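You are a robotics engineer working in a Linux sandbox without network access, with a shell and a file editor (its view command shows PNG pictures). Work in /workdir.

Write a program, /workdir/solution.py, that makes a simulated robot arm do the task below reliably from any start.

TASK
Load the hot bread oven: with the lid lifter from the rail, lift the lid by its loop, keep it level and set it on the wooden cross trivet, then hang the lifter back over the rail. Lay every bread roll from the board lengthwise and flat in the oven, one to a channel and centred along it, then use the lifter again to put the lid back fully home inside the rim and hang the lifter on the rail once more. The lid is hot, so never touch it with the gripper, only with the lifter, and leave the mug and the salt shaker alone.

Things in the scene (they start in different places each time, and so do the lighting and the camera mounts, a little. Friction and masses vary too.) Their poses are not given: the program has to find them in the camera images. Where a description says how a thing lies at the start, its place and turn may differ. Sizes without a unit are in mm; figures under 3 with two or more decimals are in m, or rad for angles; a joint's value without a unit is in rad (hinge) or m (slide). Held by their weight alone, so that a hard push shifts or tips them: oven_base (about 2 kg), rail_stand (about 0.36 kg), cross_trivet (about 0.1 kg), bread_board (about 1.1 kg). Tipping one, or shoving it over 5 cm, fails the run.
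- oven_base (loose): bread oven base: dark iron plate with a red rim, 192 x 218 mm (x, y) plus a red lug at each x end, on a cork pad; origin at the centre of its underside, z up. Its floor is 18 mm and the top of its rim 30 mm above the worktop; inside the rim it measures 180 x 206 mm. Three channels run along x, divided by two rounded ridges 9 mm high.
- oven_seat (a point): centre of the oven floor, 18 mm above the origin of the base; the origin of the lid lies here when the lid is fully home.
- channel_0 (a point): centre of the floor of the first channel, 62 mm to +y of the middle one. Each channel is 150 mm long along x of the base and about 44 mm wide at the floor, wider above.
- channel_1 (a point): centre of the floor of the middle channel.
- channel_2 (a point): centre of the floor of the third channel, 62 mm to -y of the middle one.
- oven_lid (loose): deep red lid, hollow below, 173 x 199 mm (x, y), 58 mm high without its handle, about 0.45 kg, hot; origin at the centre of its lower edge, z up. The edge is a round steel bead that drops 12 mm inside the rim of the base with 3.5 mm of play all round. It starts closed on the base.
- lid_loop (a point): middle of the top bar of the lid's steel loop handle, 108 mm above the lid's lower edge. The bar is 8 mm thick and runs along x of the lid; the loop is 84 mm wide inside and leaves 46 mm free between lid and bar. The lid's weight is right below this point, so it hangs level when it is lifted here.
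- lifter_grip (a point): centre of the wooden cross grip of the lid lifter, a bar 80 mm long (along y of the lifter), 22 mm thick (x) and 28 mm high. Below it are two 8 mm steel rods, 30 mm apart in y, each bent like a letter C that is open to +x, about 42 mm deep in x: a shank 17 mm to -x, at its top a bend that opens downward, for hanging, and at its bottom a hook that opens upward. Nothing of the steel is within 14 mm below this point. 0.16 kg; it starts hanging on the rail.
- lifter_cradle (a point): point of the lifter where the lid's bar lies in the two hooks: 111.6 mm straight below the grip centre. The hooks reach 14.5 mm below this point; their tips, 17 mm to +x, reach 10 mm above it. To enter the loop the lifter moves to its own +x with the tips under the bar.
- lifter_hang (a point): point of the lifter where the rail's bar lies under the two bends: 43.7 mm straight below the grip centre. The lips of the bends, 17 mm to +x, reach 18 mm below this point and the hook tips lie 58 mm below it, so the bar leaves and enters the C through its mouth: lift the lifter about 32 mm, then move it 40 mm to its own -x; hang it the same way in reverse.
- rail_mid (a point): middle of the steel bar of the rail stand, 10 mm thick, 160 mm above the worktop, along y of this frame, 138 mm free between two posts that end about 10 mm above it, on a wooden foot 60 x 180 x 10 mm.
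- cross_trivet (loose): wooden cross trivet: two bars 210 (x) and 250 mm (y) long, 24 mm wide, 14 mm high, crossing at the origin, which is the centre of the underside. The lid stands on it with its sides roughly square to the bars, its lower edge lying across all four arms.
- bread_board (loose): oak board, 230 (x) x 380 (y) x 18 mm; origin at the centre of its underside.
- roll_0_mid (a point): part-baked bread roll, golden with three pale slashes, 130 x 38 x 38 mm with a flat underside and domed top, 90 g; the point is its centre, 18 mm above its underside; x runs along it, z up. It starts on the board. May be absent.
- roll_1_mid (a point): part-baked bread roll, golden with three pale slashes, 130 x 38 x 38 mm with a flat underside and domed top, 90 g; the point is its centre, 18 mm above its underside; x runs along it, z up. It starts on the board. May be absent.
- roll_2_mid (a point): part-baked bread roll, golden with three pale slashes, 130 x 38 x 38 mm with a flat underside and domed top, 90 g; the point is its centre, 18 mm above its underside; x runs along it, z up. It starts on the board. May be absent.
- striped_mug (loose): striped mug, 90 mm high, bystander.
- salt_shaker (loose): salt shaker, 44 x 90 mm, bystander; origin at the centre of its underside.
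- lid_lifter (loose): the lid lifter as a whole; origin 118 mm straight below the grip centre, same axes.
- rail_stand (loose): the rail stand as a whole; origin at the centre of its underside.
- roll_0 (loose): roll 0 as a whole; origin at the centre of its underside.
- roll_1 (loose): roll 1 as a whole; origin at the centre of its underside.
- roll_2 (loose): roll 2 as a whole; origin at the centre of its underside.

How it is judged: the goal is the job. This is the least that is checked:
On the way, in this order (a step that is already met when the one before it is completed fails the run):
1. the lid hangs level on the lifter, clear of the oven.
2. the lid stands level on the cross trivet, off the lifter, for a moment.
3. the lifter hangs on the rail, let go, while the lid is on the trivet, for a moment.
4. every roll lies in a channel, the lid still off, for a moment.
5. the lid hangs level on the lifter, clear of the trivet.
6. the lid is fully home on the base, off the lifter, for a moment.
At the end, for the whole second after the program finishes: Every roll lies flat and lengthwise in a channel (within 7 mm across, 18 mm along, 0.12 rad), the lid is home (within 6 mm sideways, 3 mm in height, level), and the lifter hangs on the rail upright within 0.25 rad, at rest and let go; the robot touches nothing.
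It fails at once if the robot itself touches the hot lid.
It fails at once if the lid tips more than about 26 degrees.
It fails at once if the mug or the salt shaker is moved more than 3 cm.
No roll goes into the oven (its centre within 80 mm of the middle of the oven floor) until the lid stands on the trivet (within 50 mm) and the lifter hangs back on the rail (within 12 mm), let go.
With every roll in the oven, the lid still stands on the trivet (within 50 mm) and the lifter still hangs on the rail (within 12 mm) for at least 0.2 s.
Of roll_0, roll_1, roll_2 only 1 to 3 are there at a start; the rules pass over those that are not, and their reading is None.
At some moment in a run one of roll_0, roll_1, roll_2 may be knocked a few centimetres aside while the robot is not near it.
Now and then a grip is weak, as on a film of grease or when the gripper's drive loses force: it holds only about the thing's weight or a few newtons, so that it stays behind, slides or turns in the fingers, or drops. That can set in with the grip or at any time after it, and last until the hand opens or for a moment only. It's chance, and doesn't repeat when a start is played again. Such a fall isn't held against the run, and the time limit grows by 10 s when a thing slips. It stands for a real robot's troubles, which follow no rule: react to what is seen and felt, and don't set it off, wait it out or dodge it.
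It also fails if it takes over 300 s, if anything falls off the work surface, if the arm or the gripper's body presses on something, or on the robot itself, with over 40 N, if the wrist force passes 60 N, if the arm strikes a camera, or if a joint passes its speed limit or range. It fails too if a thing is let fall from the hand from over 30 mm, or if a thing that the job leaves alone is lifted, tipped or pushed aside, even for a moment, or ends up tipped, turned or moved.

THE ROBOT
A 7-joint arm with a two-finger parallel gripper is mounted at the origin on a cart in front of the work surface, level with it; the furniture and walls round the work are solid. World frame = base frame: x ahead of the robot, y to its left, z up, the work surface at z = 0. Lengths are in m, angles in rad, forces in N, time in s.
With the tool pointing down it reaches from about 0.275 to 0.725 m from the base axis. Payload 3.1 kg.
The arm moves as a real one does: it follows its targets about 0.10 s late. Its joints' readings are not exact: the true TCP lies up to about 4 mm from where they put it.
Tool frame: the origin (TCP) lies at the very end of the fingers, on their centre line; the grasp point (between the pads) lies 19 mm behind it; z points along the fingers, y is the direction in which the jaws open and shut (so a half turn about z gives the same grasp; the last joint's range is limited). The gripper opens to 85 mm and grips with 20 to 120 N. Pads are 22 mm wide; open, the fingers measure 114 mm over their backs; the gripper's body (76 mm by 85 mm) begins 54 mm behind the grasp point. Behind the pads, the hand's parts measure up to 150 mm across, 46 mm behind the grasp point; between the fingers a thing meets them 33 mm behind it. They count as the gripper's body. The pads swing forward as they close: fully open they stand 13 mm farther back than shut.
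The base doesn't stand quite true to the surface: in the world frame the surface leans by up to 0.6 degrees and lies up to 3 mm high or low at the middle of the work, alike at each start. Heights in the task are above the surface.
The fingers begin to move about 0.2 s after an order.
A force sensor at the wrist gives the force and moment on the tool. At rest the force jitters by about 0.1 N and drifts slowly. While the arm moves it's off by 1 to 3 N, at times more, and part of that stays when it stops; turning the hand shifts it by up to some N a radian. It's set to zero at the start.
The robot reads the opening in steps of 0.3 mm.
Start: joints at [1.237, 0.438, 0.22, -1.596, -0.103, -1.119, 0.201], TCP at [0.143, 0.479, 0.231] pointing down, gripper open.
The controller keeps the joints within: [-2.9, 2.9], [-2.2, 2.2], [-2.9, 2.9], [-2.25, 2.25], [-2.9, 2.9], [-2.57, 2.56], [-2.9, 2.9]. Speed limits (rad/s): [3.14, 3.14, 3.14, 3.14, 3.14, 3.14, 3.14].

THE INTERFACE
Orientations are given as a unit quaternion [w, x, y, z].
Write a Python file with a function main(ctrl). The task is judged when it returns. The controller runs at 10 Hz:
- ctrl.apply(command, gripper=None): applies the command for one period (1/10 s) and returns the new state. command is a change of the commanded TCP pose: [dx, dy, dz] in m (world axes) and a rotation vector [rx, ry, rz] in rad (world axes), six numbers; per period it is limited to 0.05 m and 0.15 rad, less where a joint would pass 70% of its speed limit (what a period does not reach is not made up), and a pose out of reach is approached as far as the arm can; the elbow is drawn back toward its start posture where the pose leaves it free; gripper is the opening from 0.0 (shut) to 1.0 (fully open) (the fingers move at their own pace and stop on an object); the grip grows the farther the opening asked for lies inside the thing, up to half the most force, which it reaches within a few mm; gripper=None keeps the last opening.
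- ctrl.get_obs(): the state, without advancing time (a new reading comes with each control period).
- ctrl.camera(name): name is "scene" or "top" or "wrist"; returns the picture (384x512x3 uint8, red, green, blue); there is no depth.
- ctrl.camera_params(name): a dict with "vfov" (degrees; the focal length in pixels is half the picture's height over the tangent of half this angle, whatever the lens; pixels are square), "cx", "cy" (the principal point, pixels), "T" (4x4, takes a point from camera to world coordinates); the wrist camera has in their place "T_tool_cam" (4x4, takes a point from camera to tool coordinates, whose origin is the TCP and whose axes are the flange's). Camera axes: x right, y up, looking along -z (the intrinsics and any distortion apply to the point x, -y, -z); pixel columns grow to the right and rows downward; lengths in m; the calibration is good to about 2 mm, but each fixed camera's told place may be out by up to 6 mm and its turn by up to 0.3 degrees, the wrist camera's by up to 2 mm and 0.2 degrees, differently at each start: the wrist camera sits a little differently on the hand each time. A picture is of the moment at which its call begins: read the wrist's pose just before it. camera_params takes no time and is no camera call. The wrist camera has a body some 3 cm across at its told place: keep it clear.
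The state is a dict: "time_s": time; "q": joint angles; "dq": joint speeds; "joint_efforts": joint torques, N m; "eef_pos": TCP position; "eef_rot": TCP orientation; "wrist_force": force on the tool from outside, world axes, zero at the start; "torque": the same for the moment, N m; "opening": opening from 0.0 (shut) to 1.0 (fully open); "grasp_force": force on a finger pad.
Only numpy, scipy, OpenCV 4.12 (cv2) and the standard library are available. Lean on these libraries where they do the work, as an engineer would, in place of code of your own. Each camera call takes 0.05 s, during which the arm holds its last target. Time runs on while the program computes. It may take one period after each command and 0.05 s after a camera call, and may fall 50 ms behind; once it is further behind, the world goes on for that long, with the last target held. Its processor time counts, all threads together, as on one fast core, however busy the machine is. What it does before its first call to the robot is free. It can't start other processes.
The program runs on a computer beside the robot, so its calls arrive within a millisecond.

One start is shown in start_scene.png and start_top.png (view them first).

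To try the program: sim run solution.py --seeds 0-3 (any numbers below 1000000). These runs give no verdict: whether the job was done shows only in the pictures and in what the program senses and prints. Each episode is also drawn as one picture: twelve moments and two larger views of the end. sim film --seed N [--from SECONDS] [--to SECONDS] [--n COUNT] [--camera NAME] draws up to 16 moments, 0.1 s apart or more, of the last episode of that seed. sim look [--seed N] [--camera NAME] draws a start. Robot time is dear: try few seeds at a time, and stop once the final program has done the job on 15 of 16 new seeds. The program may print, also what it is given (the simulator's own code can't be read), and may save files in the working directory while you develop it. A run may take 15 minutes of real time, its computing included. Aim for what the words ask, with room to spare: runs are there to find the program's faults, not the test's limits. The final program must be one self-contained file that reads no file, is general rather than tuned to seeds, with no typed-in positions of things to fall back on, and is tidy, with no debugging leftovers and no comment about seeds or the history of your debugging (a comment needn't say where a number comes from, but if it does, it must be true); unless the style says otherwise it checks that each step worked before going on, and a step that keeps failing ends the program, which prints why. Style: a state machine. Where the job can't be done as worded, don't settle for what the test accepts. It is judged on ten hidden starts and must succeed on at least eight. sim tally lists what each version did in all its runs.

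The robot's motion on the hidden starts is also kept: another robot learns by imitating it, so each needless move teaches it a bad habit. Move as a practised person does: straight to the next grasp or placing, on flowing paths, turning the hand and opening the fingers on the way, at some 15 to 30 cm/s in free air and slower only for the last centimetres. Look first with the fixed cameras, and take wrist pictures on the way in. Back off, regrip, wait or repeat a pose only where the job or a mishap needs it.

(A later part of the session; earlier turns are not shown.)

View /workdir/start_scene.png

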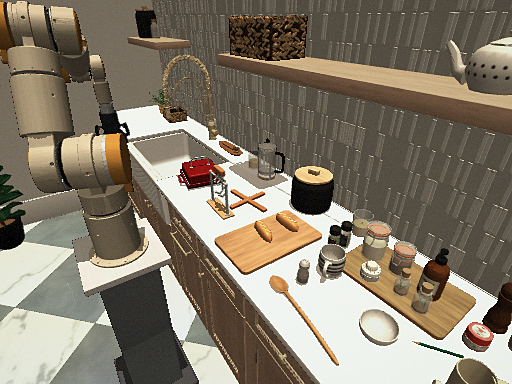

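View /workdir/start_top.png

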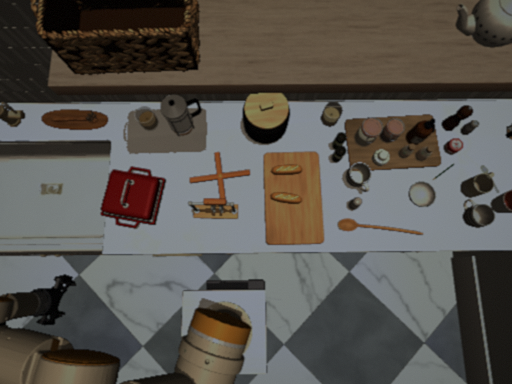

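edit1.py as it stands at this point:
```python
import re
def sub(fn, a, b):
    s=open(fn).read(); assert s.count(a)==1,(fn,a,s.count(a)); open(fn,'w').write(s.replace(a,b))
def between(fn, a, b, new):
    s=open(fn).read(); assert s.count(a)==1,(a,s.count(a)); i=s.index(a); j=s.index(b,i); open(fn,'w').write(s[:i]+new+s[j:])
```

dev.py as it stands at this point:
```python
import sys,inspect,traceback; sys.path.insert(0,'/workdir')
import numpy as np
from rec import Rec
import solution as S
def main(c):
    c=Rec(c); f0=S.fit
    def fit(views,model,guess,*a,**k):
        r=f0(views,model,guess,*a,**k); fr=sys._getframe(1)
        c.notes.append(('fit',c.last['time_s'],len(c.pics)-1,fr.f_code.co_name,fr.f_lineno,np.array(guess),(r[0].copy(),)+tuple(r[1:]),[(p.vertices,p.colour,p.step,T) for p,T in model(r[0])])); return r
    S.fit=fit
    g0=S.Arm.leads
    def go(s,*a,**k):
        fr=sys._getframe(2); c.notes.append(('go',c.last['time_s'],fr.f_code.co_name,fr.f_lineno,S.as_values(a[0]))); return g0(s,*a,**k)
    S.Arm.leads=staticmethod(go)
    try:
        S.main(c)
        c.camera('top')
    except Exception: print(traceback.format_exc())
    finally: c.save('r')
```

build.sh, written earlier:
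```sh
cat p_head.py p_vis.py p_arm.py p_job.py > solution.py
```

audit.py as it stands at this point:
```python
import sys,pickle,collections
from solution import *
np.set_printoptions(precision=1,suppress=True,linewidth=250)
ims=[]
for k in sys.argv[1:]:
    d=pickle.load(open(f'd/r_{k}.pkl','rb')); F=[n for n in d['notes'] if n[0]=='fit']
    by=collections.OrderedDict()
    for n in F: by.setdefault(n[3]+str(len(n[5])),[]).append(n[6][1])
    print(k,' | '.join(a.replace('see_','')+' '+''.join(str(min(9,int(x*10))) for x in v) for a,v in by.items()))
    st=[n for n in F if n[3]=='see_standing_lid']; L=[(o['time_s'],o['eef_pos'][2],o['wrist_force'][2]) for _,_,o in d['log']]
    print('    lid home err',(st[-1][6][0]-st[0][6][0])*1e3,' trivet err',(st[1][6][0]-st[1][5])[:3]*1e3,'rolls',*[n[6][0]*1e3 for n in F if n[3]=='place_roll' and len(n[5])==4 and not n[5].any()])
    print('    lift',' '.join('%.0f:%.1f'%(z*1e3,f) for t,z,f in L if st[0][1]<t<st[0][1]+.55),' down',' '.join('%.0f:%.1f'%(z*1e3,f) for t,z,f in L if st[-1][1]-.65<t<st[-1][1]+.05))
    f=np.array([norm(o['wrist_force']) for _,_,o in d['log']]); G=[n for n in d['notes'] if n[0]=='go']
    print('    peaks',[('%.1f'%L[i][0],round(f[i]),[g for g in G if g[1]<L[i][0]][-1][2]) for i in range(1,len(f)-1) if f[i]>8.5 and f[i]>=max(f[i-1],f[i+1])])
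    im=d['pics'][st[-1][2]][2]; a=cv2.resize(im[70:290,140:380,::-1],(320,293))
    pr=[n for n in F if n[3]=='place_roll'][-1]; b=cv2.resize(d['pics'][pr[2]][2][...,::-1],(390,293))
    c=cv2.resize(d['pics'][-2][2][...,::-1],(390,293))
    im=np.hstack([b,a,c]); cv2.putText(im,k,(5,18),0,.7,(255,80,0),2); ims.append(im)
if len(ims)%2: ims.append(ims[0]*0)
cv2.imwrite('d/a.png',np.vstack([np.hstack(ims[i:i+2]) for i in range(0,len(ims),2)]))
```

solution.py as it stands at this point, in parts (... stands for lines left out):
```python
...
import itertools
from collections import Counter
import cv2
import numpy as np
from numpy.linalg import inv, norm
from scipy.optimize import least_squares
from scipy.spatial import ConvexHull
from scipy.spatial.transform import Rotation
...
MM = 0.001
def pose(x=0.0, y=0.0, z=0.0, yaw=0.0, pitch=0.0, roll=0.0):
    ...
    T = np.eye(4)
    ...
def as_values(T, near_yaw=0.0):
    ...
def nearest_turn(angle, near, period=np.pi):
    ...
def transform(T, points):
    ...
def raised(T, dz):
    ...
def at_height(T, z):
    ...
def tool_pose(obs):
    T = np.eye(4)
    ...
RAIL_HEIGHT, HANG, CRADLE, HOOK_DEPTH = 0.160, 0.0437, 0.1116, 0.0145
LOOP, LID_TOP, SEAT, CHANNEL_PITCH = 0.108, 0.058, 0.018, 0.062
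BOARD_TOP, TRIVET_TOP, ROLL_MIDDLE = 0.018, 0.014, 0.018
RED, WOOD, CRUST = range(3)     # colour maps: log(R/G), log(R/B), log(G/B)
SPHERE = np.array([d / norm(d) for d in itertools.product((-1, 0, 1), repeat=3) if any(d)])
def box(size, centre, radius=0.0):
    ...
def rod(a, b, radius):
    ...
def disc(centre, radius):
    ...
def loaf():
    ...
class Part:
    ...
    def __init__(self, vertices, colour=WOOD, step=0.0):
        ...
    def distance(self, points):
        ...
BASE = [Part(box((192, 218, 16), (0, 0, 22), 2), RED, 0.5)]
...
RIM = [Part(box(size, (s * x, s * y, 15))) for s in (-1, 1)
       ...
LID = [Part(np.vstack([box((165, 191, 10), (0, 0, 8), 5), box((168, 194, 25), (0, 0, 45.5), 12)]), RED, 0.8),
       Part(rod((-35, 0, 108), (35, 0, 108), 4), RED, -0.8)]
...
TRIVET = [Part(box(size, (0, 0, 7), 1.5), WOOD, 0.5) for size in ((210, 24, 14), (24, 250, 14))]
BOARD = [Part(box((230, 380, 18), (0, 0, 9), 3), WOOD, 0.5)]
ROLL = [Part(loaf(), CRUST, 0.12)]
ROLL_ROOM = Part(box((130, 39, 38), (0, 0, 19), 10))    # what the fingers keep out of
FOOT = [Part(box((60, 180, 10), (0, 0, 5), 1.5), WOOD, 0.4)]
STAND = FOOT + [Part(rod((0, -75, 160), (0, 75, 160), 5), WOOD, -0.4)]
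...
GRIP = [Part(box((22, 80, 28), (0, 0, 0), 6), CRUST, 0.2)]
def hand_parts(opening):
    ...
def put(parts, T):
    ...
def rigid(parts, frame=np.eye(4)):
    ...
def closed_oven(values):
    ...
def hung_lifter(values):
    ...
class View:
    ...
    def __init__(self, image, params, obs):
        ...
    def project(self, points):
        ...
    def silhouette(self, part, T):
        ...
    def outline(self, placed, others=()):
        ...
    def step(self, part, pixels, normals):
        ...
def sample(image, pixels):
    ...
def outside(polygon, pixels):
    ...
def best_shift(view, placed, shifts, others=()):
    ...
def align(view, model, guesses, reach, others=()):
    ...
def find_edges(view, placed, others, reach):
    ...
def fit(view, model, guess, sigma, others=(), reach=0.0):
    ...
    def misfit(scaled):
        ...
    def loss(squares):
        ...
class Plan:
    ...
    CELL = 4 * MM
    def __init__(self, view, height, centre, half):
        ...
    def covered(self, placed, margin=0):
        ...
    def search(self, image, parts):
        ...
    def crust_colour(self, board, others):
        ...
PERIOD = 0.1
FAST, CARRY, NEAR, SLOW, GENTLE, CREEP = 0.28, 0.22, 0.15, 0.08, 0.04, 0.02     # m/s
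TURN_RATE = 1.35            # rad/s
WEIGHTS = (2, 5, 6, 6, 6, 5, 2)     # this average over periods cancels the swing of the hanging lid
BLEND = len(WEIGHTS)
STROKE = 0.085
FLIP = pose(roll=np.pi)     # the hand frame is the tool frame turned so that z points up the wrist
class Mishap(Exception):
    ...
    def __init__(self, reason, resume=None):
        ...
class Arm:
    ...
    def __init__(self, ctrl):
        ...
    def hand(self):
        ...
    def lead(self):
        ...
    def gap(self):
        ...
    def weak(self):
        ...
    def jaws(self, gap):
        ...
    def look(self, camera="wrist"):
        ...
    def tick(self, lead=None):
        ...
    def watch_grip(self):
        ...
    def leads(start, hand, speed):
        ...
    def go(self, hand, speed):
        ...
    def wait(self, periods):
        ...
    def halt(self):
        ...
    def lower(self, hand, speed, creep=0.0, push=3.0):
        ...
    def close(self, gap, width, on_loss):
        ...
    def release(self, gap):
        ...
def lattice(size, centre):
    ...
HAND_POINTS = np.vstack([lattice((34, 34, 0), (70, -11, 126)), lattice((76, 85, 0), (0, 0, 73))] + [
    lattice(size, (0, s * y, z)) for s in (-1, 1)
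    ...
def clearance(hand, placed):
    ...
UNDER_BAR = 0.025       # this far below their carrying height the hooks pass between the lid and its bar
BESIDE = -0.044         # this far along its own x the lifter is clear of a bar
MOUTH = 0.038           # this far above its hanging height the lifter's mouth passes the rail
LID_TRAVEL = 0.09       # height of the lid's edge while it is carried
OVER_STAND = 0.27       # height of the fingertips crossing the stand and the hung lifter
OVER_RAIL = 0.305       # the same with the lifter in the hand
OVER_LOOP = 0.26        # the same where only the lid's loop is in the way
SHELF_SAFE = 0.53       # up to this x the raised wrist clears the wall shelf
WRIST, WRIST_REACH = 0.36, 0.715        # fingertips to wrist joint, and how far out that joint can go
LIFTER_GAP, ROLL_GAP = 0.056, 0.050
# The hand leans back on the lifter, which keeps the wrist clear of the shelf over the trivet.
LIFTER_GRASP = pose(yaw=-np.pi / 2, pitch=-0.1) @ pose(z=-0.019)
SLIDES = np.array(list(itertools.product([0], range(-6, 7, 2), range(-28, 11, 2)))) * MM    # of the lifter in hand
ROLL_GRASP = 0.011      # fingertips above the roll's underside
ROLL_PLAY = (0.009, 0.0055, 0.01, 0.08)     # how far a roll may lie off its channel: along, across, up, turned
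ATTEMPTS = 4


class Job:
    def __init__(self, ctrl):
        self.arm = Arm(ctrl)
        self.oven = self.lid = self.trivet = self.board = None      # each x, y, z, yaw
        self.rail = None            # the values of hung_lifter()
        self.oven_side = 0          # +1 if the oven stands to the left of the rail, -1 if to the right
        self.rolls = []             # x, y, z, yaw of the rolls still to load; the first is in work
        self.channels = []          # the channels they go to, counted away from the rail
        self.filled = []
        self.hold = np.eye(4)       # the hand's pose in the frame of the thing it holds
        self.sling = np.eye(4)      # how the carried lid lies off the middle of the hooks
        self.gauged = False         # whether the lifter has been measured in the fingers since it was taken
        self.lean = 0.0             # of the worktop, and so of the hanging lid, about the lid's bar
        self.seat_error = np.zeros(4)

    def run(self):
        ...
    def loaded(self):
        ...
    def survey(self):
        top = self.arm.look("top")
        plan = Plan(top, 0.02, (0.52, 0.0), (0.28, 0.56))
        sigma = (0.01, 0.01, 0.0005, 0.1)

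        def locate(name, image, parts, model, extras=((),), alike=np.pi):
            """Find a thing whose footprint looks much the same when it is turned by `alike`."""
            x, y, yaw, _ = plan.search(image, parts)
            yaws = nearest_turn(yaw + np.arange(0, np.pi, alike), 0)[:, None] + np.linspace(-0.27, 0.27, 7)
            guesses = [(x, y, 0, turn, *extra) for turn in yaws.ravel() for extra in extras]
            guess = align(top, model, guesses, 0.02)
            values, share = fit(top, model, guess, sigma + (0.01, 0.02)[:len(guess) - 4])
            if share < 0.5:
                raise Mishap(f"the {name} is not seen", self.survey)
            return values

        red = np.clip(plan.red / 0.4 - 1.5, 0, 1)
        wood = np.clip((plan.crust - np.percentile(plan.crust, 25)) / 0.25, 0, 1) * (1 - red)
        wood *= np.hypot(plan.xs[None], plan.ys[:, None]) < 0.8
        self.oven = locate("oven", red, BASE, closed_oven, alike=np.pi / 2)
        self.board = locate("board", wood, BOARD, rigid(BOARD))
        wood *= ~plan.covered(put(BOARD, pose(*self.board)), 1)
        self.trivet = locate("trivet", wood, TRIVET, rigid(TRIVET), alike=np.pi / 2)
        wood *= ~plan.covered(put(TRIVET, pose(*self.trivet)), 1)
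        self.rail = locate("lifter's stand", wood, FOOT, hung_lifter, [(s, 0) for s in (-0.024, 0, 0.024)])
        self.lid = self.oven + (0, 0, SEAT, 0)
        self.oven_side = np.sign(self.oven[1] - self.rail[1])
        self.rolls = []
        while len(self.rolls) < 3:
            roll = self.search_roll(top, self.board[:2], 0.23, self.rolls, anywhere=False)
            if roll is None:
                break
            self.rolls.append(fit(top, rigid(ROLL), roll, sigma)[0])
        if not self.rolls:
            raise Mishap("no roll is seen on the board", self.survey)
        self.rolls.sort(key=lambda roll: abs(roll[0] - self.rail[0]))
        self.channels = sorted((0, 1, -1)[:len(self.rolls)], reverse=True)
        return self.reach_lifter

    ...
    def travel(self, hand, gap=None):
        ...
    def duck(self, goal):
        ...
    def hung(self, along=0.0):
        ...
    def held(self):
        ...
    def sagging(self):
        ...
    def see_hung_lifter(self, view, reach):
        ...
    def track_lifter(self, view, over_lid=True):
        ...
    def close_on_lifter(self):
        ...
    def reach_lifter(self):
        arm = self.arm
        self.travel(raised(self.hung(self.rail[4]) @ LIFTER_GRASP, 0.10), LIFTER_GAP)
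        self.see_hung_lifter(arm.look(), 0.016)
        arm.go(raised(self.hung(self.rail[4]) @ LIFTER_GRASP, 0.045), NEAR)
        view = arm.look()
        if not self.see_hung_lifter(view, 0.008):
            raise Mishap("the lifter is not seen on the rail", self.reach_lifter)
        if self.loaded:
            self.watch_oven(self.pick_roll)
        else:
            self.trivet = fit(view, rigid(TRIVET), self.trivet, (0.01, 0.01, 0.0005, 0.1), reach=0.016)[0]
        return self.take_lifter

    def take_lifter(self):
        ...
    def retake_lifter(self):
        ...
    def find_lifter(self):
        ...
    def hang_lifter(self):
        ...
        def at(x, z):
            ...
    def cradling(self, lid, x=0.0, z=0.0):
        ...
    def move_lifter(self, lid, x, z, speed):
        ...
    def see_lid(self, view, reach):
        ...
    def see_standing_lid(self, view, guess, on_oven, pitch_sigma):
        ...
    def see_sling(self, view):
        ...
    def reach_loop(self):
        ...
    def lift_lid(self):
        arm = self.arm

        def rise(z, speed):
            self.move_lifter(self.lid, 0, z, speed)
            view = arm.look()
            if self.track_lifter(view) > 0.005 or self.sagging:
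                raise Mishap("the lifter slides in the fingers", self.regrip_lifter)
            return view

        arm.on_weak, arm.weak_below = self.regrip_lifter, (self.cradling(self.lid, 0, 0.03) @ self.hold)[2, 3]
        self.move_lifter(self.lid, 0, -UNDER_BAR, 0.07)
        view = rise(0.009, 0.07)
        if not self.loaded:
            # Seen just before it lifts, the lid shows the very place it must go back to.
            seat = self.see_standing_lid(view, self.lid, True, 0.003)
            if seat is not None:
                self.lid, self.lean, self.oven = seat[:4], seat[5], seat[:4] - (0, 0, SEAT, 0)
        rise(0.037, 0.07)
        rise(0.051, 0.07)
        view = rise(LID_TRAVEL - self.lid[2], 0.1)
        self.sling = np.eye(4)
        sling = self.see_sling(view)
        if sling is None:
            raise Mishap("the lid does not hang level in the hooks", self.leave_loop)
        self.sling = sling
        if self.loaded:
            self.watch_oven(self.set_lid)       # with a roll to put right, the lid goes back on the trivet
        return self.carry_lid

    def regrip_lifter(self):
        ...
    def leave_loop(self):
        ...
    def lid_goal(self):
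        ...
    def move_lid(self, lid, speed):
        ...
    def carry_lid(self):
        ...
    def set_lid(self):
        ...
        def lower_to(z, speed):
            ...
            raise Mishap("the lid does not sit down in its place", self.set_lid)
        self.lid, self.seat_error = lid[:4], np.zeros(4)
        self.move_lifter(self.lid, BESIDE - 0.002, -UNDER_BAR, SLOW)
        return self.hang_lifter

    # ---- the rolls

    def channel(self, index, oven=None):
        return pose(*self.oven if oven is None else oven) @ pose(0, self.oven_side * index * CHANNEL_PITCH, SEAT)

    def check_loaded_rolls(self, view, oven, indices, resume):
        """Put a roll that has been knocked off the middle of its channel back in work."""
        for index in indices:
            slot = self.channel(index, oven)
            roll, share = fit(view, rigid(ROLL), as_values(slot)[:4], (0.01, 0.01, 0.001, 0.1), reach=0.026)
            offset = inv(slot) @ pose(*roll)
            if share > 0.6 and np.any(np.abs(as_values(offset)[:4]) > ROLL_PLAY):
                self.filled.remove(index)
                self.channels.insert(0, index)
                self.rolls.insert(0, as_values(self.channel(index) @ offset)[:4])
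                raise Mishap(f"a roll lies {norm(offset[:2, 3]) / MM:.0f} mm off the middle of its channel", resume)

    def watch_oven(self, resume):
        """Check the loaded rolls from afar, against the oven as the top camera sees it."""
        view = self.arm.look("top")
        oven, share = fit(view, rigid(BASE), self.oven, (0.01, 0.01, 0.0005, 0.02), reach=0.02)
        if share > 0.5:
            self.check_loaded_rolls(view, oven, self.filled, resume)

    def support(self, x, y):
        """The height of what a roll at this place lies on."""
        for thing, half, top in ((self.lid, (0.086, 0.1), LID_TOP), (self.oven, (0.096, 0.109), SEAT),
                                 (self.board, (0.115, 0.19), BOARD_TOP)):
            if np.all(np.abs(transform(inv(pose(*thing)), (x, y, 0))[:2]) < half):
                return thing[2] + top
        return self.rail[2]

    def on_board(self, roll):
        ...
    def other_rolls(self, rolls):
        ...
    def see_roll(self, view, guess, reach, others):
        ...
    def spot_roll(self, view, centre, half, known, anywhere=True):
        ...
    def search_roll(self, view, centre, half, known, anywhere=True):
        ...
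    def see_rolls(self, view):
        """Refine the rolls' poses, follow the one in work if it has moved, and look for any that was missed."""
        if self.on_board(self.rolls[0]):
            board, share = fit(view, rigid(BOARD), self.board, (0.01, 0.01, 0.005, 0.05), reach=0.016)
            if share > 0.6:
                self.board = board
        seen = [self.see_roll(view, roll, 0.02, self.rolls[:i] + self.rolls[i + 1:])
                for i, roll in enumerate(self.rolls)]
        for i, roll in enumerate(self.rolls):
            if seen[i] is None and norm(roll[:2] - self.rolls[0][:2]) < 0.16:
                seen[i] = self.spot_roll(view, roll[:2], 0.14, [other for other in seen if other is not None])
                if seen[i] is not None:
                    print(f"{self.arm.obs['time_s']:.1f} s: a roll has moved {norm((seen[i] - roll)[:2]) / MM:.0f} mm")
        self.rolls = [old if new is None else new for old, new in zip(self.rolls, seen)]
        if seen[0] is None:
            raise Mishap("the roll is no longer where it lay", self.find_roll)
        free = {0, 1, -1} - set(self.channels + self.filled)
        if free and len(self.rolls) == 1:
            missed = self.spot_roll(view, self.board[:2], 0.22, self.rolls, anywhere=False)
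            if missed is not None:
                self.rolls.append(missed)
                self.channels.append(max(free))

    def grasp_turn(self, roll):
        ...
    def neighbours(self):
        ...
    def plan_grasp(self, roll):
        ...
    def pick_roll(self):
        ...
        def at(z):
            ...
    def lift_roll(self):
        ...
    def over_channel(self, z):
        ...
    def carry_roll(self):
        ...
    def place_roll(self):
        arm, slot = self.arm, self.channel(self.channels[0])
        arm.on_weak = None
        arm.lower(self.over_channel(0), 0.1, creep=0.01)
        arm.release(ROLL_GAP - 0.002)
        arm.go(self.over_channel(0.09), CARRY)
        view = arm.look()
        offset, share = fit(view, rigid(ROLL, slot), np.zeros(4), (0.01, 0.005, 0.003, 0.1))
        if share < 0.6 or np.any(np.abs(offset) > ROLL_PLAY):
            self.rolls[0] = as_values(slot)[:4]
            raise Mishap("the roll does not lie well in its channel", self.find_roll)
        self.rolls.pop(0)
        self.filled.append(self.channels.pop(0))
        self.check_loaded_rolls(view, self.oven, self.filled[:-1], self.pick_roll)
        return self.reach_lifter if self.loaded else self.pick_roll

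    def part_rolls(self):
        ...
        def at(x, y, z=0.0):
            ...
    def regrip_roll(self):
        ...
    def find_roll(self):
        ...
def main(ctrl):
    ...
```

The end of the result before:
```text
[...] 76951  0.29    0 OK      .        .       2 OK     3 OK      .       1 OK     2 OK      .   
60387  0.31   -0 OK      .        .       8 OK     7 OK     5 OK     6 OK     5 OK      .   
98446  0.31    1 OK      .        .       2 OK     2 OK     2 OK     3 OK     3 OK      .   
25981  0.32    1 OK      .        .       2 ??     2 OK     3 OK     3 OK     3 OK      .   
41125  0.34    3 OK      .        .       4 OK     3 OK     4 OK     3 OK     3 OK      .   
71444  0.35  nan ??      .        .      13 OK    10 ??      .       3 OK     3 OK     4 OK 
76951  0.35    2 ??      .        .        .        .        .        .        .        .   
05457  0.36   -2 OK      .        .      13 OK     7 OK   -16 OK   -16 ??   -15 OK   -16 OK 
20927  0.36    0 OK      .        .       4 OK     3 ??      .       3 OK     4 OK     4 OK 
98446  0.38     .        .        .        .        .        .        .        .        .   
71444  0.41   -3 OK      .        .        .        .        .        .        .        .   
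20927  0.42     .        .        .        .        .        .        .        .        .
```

```bash
cd /workdir && cat > e9.py <<'EOF'
from edit1 import *
J='p_job.py'
sub(J,"ROLL_PLAY = (0.009, 0.0055, 0.01, 0.08)     # how far a roll may lie off its channel: along, across, up, turned\n",
"""# How far a roll may lie off the middle of its channel (along, across, up, turned), seen from above and from afar.
ROLL_PLAY, ROLL_PLAY_AFAR = (0.009, 0.005, 0.01, 0.08), (0.0105, 0.012, 0.01, 0.15)
""")
sub(J,"        self.rail = None  ","        self.oven_from_top = None   # the oven as the top camera places it, with that camera's errors\n        self.rail = None  ")
sub(J,'self.oven = locate("oven"','self.oven = self.oven_from_top = locate("oven"')
sub(J,"self.watch_oven(self.pick_roll)",'self.check_loaded_rolls(arm.look("top"), self.oven_from_top, self.pick_roll)')
sub(J,"            self.watch_oven(self.set_lid)       # with a roll to put right, the lid goes back on the trivet\n",
'''            # The arm may hide part of the oven from either camera. To put a roll right, the lid is set down again.
            self.check_loaded_rolls(view, self.oven, self.set_lid)
            self.check_loaded_rolls(arm.look("top"), self.oven_from_top, self.set_lid)
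''')
between(J,"    def channel(self","    def support",'''    def channel(self, index, oven=None):
        oven = self.oven if oven is None else oven
        return pose(*oven) @ pose(0, self.oven_side * index * CHANNEL_PITCH, SEAT)

    def check_loaded_rolls(self, view, oven, resume):
        """Put a roll that has been knocked off the middle of its channel back in work."""
        for index in self.filled:
            slot = self.channel(index, oven)
            others = [(ROLL[0], self.channel(other, oven)) for other in self.filled if other != index]
            roll, share = fit(view, rigid(ROLL), as_values(slot)[:4], (0.01, 0.01, 0.001, 0.1), others, 0.026)
            offset = inv(slot) @ pose(*roll)
            if share > 0.6 and np.any(np.abs(as_values(offset)[:4]) > ROLL_PLAY_AFAR):
                self.filled.remove(index)
                self.channels.insert(0, index)
                self.rolls.insert(0, as_values(self.channel(index) @ offset)[:4])
                raise Mishap(f"a roll lies {norm(offset[:2, 3]) / MM:.0f} mm off the middle of its channel", resume)

''')
sub(J,'''        self.rolls.pop(0)
        self.filled.append(self.channels.pop(0))
        self.check_loaded_rolls(view, self.oven, self.filled[:-1], self.pick_roll)
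''','''        self.rolls.pop(0)
        self.filled.append(self.channels.pop(0))
        if len(self.filled) > 1:
            self.check_loaded_rolls(view, self.oven, self.pick_roll)
''')
sub(J,"follow the one in work if it has moved","follow any that has moved nearby")
EOF
python3 e9.py; sh build.sh; awk 'length>120' solution.py; sim run dev.py --seeds 0,9,15,23 | grep -v drawn | tee o.txt; for k in $(grep -o 'r_[0-9]*$' o.txt); do echo $k; python3 show.py $k f | egrep 'check_loaded|place_roll' | cut -c1-140; done; sed -i "s/n\[3\]=='place_roll'\]\[-1\]/n[3]=='place_roll'][-1]/" audit.py; python3 audit.py $(grep -o 'r_[0-9]*$' o.txt | cut -c3-) | grep -v locate
```

View /workdir/d/a.png

```text
seed 0: ran (89.24 s, 0.79 s of it while the program computed)
  peaks (forces smoothed over 0.04 s; joint_speed as a share of its limit): {'wrist_N': 23.59, 'joint_speed': 0.61}
  printed:
    56.4 s, lift_lid: a roll lies 20 mm off the middle of its channel
    Done: the oven is loaded and closed, and the lifter is on the rail.
    saved r_06963
seed 9: ran (73.41 s, 0.41 s of it while the program computed)
  peaks (forces smoothed over 0.04 s; joint_speed as a share of its limit): {'wrist_N': 23.05, 'joint_speed': 0.4}
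  printed:
    48.0 s, reach_lifter: a roll lies 15 mm off the middle of its channel
    Done: the oven is loaded and closed, and the lifter is on the rail.
    saved r_48010
seed 15: ran (68.85 s, 0.4 s of it while the program computed)
  peaks (forces smoothed over 0.04 s; joint_speed as a share of its limit): {'wrist_N': 23.72, 'joint_speed': 0.64}
  printed:
    36.5 s, lift_lid: a roll lies 19 mm off the middle of its channel
    Done: the oven is loaded and closed, and the lifter is on the rail.
    saved r_05457
seed 23: ran (56.33 s, 0.42 s of it while the program computed)
  peaks (forces smoothed over 0.04 s; joint_speed as a share of its limit): {'wrist_N': 10.96, 'joint_speed': 0.57}
  printed:
    Done: the oven is loaded and closed, and the lifter is on the rail.
    saved r_41125
4 run
r_06963
 27.7 p17 place_roll:1083 [-0.     -0.0012  0.0029  0.0038] d [-0.  -1.2  2.9  3.8] 0.96
 38.0 p21 place_roll:1083 [-0.0001 -0.0011  0.0024  0.0017] d [-0.1 -1.1  2.4  1.7] 0.94
 38.0 p21 check_loaded_rolls:922 [ 0.535   0.4022  0.0248 -0.2019] d [  0.9  -1.4   2.  -11.8] 0.73
 38.0 p21 check_loaded_rolls:922 [ 0.522   0.3418  0.0244 -0.1877] d [-0.4 -1.   1.7  2.4] 0.94
 47.5 p25 place_roll:1083 [-0.0007 -0.001   0.0022  0.0029] d [-0.7 -1.   2.2  2.9] 0.95
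 47.5 p25 check_loaded_rolls:922 [ 0.5334  0.4023  0.0226 -0.2218] d [ -0.7  -1.4  -0.2 -31.7] 0.98
 47.5 p25 check_loaded_rolls:922 [ 0.5232  0.3412  0.0246 -0.2032] d [  0.8  -1.6   1.9 -13.1] 0.77
 47.5 p25 check_loaded_rolls:922 [ 0.5098  0.2811  0.0244 -0.1872] d [-0.9 -0.7  1.6  2.9] 0.94
 49.5 p28 check_loaded_rolls:922 [ 0.5414  0.4032  0.018  -0.1953] d [1.1 2.8 0.1 1.6] 1.0
 49.5 p28 check_loaded_rolls:922 [ 0.5289  0.3417  0.018  -0.2037] d [ 0.7  2.2  0.1 -6.7] 1.0
 49.5 p28 check_loaded_rolls:922 [ 0.5162  0.2812  0.018  -0.1913] d [0.2 2.5 0.1 5.7] 1.0
 56.4 p35 check_loaded_rolls:922 [ 0.5341  0.4037  0.0227 -0.1901] d [0. 0. 0. 0.] 0.0
 56.4 p35 check_loaded_rolls:922 [ 0.5029  0.342   0.0229 -0.2009] d [-19.5  -0.8   0.1 -10.8] 1.0
 68.8 p42 place_roll:1083 [-0.0002 -0.0003  0.0023  0.0097] d [-0.2 -0.3  2.3  9.7] 0.92
 68.8 p42 check_loaded_rolls:922 [ 0.5349  0.4021  0.0248 -0.2018] d [  0.9  -1.5   2.1 -11.6] 0.79
 68.8 p42 check_loaded_rolls:922 [ 0.511   0.2819  0.0256 -0.1725] d [ 0.4 -0.   2.8 17.6] 0.85
 68.8 p42 check_loaded_rolls:922 [ 0.5221  0.3426  0.0244 -0.1798] d [-0.2 -0.2  1.7 10.3] 0.92
 70.9 p45 check_loaded_rolls:922 [ 0.5411  0.4035  0.018  -0.2   ] d [ 0.9  3.1  0.1 -3. ] 1.0
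 70.9 p45 check_loaded_rolls:922 [ 0.5159  0.2828  0.018  -0.1718] d [-0.1  4.   0.  25.1] 1.0
 70.9 p45 check_loaded_rolls:922 [ 0.529   0.3422  0.018  -0.1972] d [ 0.8  2.6  0.1 -0.2] 1.0
 77.7 p52 check_loaded_rolls:922 [ 0.5341  0.4037  0.0227 -0.1901] d [0. 0. 0. 0.] 0.0
 77.7 p52 check_loaded_rolls:922 [ 0.5112  0.2809  0.0237 -0.2072] d [  0.6  -1.    1.  -17.1] 0.73
 77.7 p52 check_loaded_rolls:922 [ 0.5225  0.3404  0.0229 -0.177 ] d [ 0.2 -2.4  0.2 13.1] 1.0
 77.8 p53 check_loaded_rolls:922 [ 0.5413  0.4035  0.018  -0.1982] d [ 1.   3.1  0.1 -1.3] 1.0
 77.8 p53 check_loaded_rolls:922 [ 0.5154  0.2832  0.018  -0.1433] d [-0.6  4.4  0.  53.6] 1.0
 77.8 p53 check_loaded_rolls:922 [ 0.5286  0.3423  0.018  -0.2026] d [ 0.5  2.7  0.1 -5.6] 1.0
r_48010
 27.0 p17 place_roll:1083 [-0.0014 -0.      0.001  -0.0036] d [-1.4 -0.   1.  -3.6] 0.93
 36.6 p21 place_roll:1083 [-0.0011 -0.0003  0.0007  0.0028] d [-1.1 -0.3  0.7  2.8] 0.88
 36.6 p21 check_loaded_rolls:922 [ 0.5358 -0.3617  0.0222  0.1257] d [0.3 1.  2.8 9.4] 0.73
 36.6 p21 check_loaded_rolls:922 [ 0.5272 -0.3015  0.0199  0.119 ] d [-1.1 -0.4  0.4  2.7] 0.88
 46.2 p25 place_roll:1083 [-0.0002  0.0001  0.0012  0.0058] d [-0.2  0.1  1.2  5.8] 0.92
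 46.2 p25 check_loaded_rolls:922 [ 0.5198 -0.3617  0.0209  0.1336] d [-15.7   1.    1.5  17.3] 0.53
 46.2 p25 check_loaded_rolls:922 [ 0.5287 -0.3013  0.0214  0.1386] d [ 0.4 -0.2  2.  22.3] 0.67
 46.2 p25 check_loaded_rolls:922 [ 0.5209 -0.2394  0.0202  0.1224] d [-0.2  0.2  0.8  6.1] 0.93
 48.0 p28 check_loaded_rolls:922 [ 0.5203 -0.3609  0.018   0.1124] d [-15.2  -2.3   0.    5.4] 1.0
 53.4 p31 place_roll:1083 [-0.0002 -0.0031  0.0011  0.0006] d [-0.2 -3.1  1.1  0.6] 0.95
 53.4 p31 check_loaded_rolls:922 [ 0.529  -0.302   0.0214  0.102 ] d [  0.7  -0.9   1.9 -14.3] 0.72
 53.4 p31 check_loaded_rolls:922 [ 0.5209 -0.2411  0.0193  0.0849] d [ -0.3  -1.6  -0.2 -31.4] 0.91
 53.4 p31 check_loaded_rolls:922 [ 0.5356 -0.3658  0.0203  0.1169] d [ 0.1 -3.1  0.9  0.6] 0.95
 55.4 p34 check_loaded_rolls:922 [ 0.5294 -0.2994  0.018   0.1062] d [ 0.5 -2.4  0.  -0.8] 1.0
 55.4 p34 check_loaded_rolls:922 [ 0.5247 -0.2375  0.018   0.1094] d [ 2.4 -2.1  0.   2.4] 1.0
 55.4 p34 check_loaded_rolls:922 [ 0.5383 -0.3639  0.018   0.1063] d [ 2.7 -5.2  0.  -0.6] 1.0
 62.4 p41 check_loaded_rolls:922 [ 0.5292 -0.2985  0.0205  0.1231] d [0.8 2.6 1.1 6.8] 0.92
 62.4 p41 check_loaded_rolls:922 [ 0.5225 -0.2381  0.0201  0.1273] d [ 1.4  1.4  0.6 11. ] 0.94
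 62.4 p41 check_loaded_rolls:922 [ 0.5372 -0.3604  0.0193  0.1138] d [ 1.7  2.3 -0.1 -2.6] 1.0
 62.4 p42 check_loaded_rolls:922 [ 0.5297 -0.2995  0.018   0.1088] d [ 0.7 -2.5  0.   1.9] 1.0
 62.4 p42 check_loaded_rolls:922 [ 0.5247 -0.2375  0.018   0.1102] d [ 2.4 -2.1  0.   3.3] 1.0
 62.4 p42 check_loaded_rolls:922 [ 0.5382 -0.3639  0.018   0.1062] d [ 2.6 -5.2  0.1 -0.8] 1.0
r_05457
 27.4 p17 place_roll:1083 [-0.0023  0.0002  0.0038 -0.0029] d [-2.3  0.2  3.8 -2.9] 0.92
 29.4 p20 check_loaded_rolls:922 [ 0.4883  0.3684  0.018  -0.1705] d [-2.   6.   0.   8.2] 0.73
 36.5 p27 check_loaded_rolls:922 [ 0.4726  0.3658  0.0244 -0.2171] d [-19.3   2.3   0.3 -41.1] 0.71
 48.7 p34 place_roll:1083 [0.0003 0.0019 0.0031 0.0006] d [0.3 1.9 3.1 0.6] 0.89
 50.6 p37 check_loaded_rolls:922 [ 0.4917  0.3697  0.018  -0.1645] d [ 1.4  7.4  0.  14.1] 0.7
 57.6 p44 check_loaded_rolls:922 [ 0.4935  0.368   0.0245 -0.2166] d [  1.7   4.6   0.4 -40.6] 0.65
 57.6 p45 check_loaded_rolls:922 [ 0.493   0.3707  0.0179 -0.1536] d [ 2.8  8.3 -0.  25.1] 0.59
r_41125
 26.8 p17 place_roll:1083 [-0.0004 -0.0014  0.0029 -0.002 ] d [-0.4 -1.4  2.9 -2. ] 0.94
 36.2 p21 place_roll:1083 [-0.0009 -0.001   0.0024 -0.001 ] d [-0.9 -1.   2.4 -1. ] 0.94
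 36.2 p21 check_loaded_rolls:922 [ 0.493   0.3334  0.0248 -0.1674] d [  5.2  -2.3   1.1 -14.4] 0.76
 36.2 p21 check_loaded_rolls:922 [ 0.4773  0.2736  0.0254 -0.1542] d [-1.1 -0.8  1.7 -1.2] 0.93
 38.1 p24 check_loaded_rolls:922 [ 0.4876  0.3346  0.018  -0.0908] d [-3.   5.9  0.  67.3] 0.76
 38.1 p24 check_loaded_rolls:922 [ 0.4987  0.3037  0.018  -0.0025] d [ 17.9  36.2   0.  155.6] 0.46
 45.1 p31 check_loaded_rolls:922 [ 0.4899  0.3368  0.0239 -0.2245] d [  2.1   1.1   0.2 -71.4] 0.8
 45.1 p31 check_loaded_rolls:922 [ 0.4771  0.2736  0.0237 -0.186 ] d [ -1.2  -0.8   0.  -33. ] 0.54
 45.1 p32 check_loaded_rolls:922 [ 0.4897  0.3335  0.018  -0.1251] d [-0.9  4.9  0.1 33. ] 1.0
 45.1 p32 check_loaded_rolls:922 [ 0.4615  0.2765  0.018  -0.1112] d [-19.3   9.1   0.   46.9] 0.28
    lid home err [-1.2 -0.1  0.3  0.3  1.1  0.1]  trivet err [-0.5 -0.6  1. ] rolls [-0.  -1.2  2.9  3.8] [-0.1 -1.1  2.4  1.7] [-0.7 -1.   2.2  2.9] [-0.2 -0.3  2.3  9.7]
    lift 207:-2.4 213:-2.2 222:-6.4 230:-5.4  down 239:-5.0 235:-5.0 231:-5.5 227:-4.3 223:-5.5 219:-0.9 215:-1.4
    peaks [('67.2', 24, 'lift_roll')]
    lid home err [ 0.  -0.5  0.2  0.7  6.5 -1.2]  trivet err [-0.4  0.5  2.3] rolls [-1.4 -0.   1.  -3.6] [-1.1 -0.3  0.7  2.8] [-0.2  0.1  1.2  5.8] [-0.2 -3.1  1.1  0.6]
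    lift 208:-1.9 211:-4.6 219:-6.3 226:-6.1  down 234:-6.5 230:-6.9 226:-6.9 222:-6.8 218:-7.1 214:-1.6 210:-1.9
    peaks [('41.1', 18, 'pick_roll'), ('51.8', 24, 'lift_roll'), ('62.6', 9, 'move_lid')]
    lid home err [-1.2  0.5 -1.  -0.3  9.8  2.4]  trivet err [-1.3 -0.4  5.8] rolls [-2.3  0.2  3.8 -2.9] [0.3 1.9 3.1 0.6]
    lift 210:-2.4 216:-2.4 225:-3.2 232:-5.0  down 243:-4.6 239:-4.6 235:-4.5 231:-4.2 227:-4.9 223:-0.8 219:-1.7
    peaks [('18.1', 24, 'hang_lifter'), ('47.1', 22, 'lift_roll')]
    lid home err [-0.8 -0.7  0.5 -1.1  0.6 -1.2]  trivet err [-1.5 -0.7 -0.2] rolls [-0.4 -1.4  2.9 -2. ] [-0.9 -1.   2.4 -1. ]
    lift 206:-2.3 213:-1.9 221:-8.5 228:-6.3  down 241:-6.9 237:-6.2 233:-6.5 229:-4.3 225:-5.8 221:-0.9 217:-1.5
    peaks [('9.7', 9, 'move_lifter'), ('53.6', 9, 'hang_lifter')]
```

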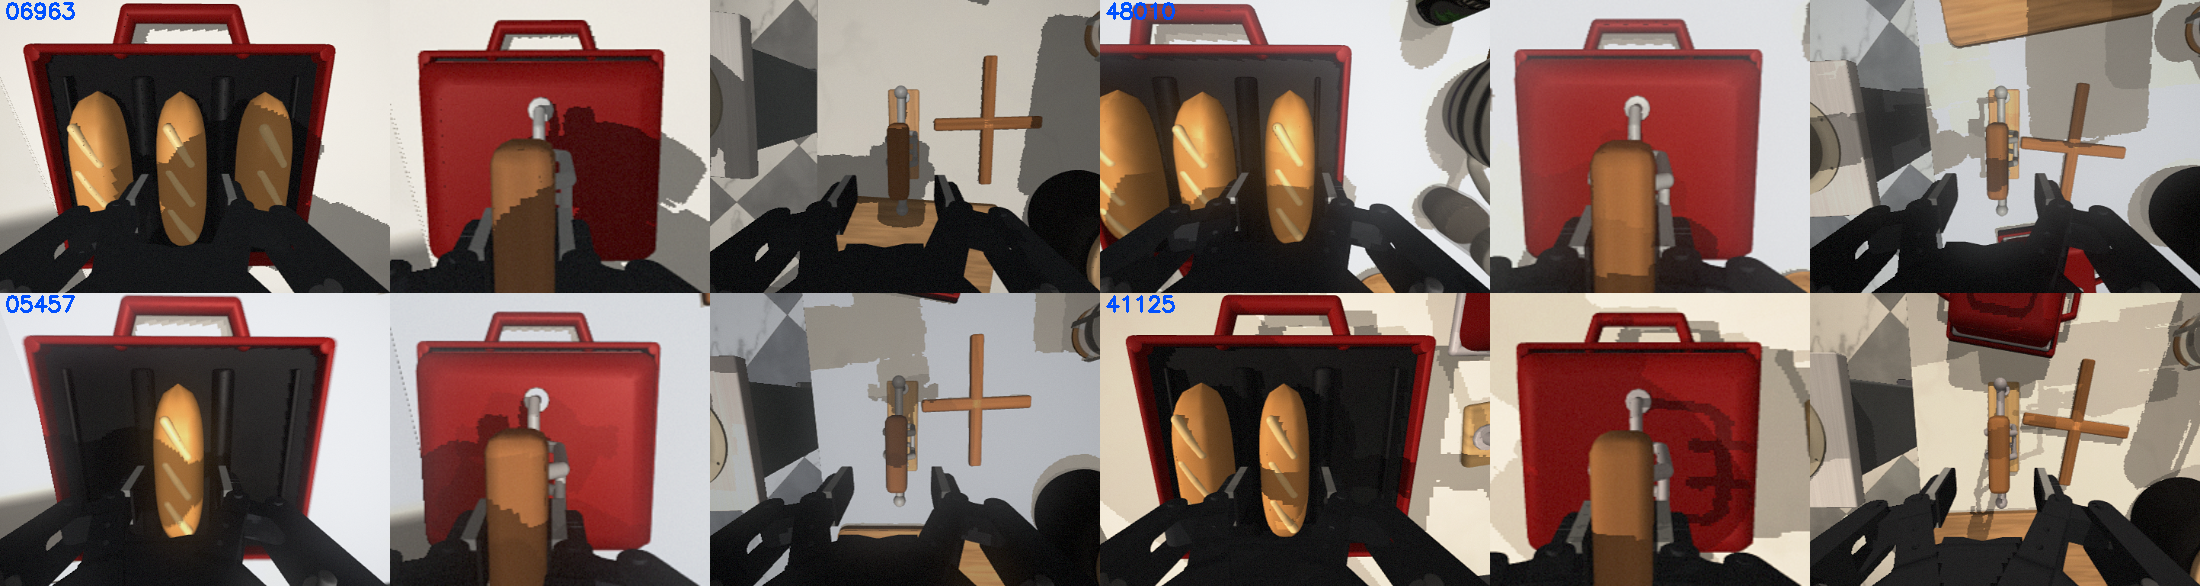

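```bash
cd /workdir && python3 show.py r_05457 f 0 20 | egrep 'track|hung_lifter:64[0-9]'; python3 show.py r_05457 l 17.3 18.5 | cut -c1-110; python3 show.py r_48010 l 40.3 41.5 | cut -c1-110; python3 show.py r_48010 f 38 41
```

```text
  2.5 p1 see_hung_lifter:644 [ 0.4695  0.0129 -0.0001 -0.0133  0.0209 -0.0071] d [ 4.8 -5.8 -0.  12.4 -0.8 -0.4] 0.72
  2.5 p1 see_hung_lifter:645 [0.] d [0.] 0.04
  2.9 p2 see_hung_lifter:644 [ 0.4669  0.0153 -0.0002 -0.0236  0.0194  0.0031] d [ 2.2 -3.4 -0.1  2.1 -2.2  9.8] 0.6
  2.9 p2 see_hung_lifter:645 [0.] d [0.] 0.57
  5.2 p3 track_lifter:657 [ 0.001  -0.0017  0.0018 -0.     -0.     -0.002 ] d [ 1.   0.3 -6.2 -0.  -0.  -2. ] 0.68
  7.8 p5 track_lifter:657 [ 0.001  -0.0016 -0.0021  0.     -0.     -0.0052] d [ 1.   0.4 -6.1  0.  -0.  -5.2] 1.0
  9.2 p6 track_lifter:657 [-0.0001  0.0001 -0.0003 -0.      0.     -0.0011] d [-0.1  0.1 -0.3 -0.   0.  -1.1] 1.0
  9.8 p7 track_lifter:657 [ 0.      0.     -0.0005 -0.      0.     -0.004 ] d [ 0.   0.  -0.5 -0.   0.  -4. ] 1.0
 10.0 p8 track_lifter:657 [-0.     -0.      0.0003  0.      0.     -0.0002] d [-0.  -0.  -1.7  0.   0.  -0.2] 1.0
 10.2 p9 track_lifter:657 [ 0.     -0.     -0.0002 -0.      0.      0.0004] d [ 0.  -0.  -0.2 -0.   0.   0.4] 1.0
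 12.8 p10 track_lifter:657 [ 0.     -0.      0.0003 -0.      0.     -0.0008] d [ 0.  -0.   0.3 -0.   0.  -0.8] 1.0
 13.8 p11 track_lifter:657 [-0.     -0.0001  0.0006 -0.     -0.     -0.0045] d [-0.  -0.1  0.6 -0.  -0.  -4.5] 0.97
 16.2 p12 track_lifter:657 [ 0.0003  0.0014 -0.0127 -0.      0.     -0.0004] d [ 0.3 -0.6  1.3 -0.   0.  -0.4] 0.54
 18.8 p13 see_hung_lifter:644 [ 0.4662  0.0167 -0.0032 -0.0193 -0.0058 -0.0108] d [ -0.7   1.4   0.2   4.2  -5.8 -10.8] 0.8
 18.8 p13 see_hung_lifter:645 [0.] d [0.] 0.74
17.35 [ 473.2   16.1  214.8 1547.2 -100.1    0.5] [-0.6 -0.2 -1. ] [-0.12  0.03 -0.  ] 20.9 63.6
17.45 [ 470.2   16.   210.8 1547.2  -99.9   -0.5] [-0.8 -0.1 -1.5] [-0.13  0.05  0.01] 20.9 63.6
17.55 [ 469.6   15.9  207.9 1547.9  -99.2   -5.4] [ 0.1 -0.1 -1.1] [-0.13  0.01  0.  ] 20.9 63.6
17.65 [ 468.9   15.9  202.1 1547.7  -99.6   -3.9] [-0.3  0.2 -1.2] [-0.12  0.01  0.01] 20.9 63.6
17.75 [ 468.1   15.9  196.1 1547.2 -100.3    0. ] [ 0.3 -0.2 -1.7] [-0.14  0.01 -0.01] 20.9 63.6
17.85 [ 467.7   15.9  192.  1547.  -100.5    2. ] [-0.3 -0.1 -1.6] [-0.14  0.01  0.  ] 20.9 63.6
17.95 [ 467.7   15.8  189.6 1547.  -100.5    2. ] [ 0.1  0.  -0.4] [-0.09  0.07  0.  ] 20.9 63.6
18.05 [ 468.    15.7  188.9 1547.3 -100.1    0.9] [-3.4  0.8 17.7] [0.52 0.87 0.1 ] 20.9 66.2
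18.15 [ 467.6   15.7  188.6 1547.5  -99.7    0.6] [-4.6  1.1 23.9] [0.75 1.11 0.11] 20.9 67.2
18.25 [ 467.5   15.7  188.7 1547.3 -100.3    0.3] [-2.2 -0.1 15.7] [0.33 0.53 0.06] 20.9 66.1
   -> hang_lifter 733 [ 0.4678  0.0155  0.27    1.5473 -0.1     0.    ]
18.35 [ 466.5   15.8  188.4 1547.  -100.7    2.4] [-0.1 -0.1  0. ] [-0.1  -0.01  0.  ] 34.1 0.0
18.45 [ 466.3   15.8  189.9 1547.  -100.5    4.6] [-0.  -0.2  0.1] [-0.1  -0.    0.01] 48.9 0.0
40.31 [ 638.   342.3   58.1 1711.2 -148.1   -2. ] [ 0.  -0.5  0.9] [-0.15 -0.03 -0.02] 49.9 0.0
40.41 [ 638.3  342.2   49.7 1712.3 -147.8   -2.9] [ 0.4 -0.2  0.1] [-0.15 -0.03  0.  ] 49.9 0.0
40.51 [ 637.3  342.8   42.3 1712.5 -149.4   -1.1] [-0.3 -0.2 -0.4] [-0.14 -0.01 -0.  ] 49.9 0.0
40.61 [ 636.5  342.9   36.9 1713.2 -149.8    0.1] [ 0.1 -0.4 -0.5] [-0.15 -0.03 -0.  ] 49.9 0.0
40.71 [ 635.6  342.9   33.1 1713.9 -149.7    1.5] [ 0.4 -0.5 -0.9] [-0.15 -0.02  0.01] 49.9 0.0
40.81 [ 634.7  342.7   31.  1714.6 -149.4    2.9] [-0.3 -0.2 -0.4] [-0.16 -0.02  0.01] 49.9 0.0
40.91 [ 635.2  342.9   30.9 1714.2 -150.     1.7] [-0.3  0.1 -0.6] [-0.14 -0.01  0.01] 49.9 0.0
41.01 [ 636.4  342.8   31.6 1713.4 -150.6   -0.6] [-0.1 -0.5  1.5] [-0.1  -0.45 -0.06] 36.9 2.0
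41.11 [ 636.9  342.8   31.9 1712.7 -150.9   -1.5] [-0.8 -0.6 17.8] [0.32 0.22 0.  ] 35.7 65.4
   -> lift_roll 1058 [ 0.6362  0.3425  0.0919  1.7133 -0.15    0.    ]
41.21 [ 636.9  342.7   31.9 1712.7 -150.9   -1.3] [ 0.3 -0.4  1.2] [-0.22  0.01  0.  ] 35.7 62.9
41.31 [ 636.7  343.2   32.1 1712.4 -152.2   -1. ] [-0.2 -0.3 -1. ] [-0.19 -0.03  0.  ] 35.7 62.6
41.41 [ 634.7  343.2   33.  1712.  -152.     4.5] [-0.4  0.4 -2.4] [-0.18 -0.02 -0.01] 35.7 62.6
   -> travel 612 [ 0.53    0.1336  0.27    1.14   -0.15    0.    ]
 39.3 p22 see_rolls:974 [ 0.5303  0.3083  0.0021 -1.448 ] d [ 1.1 -0.6 -0.4 -2.9] 0.93
 39.3 p22 see_roll:950 [ 0.6367  0.3434  0.02   -1.4323] d [ 0.9 -2.2 -0.2 -1.4] 0.97
 39.7 p23 see_roll:950 [ 0.6362  0.3425  0.0199 -1.4283] d [-0.5 -0.9 -0.2  4. ] 0.95
```

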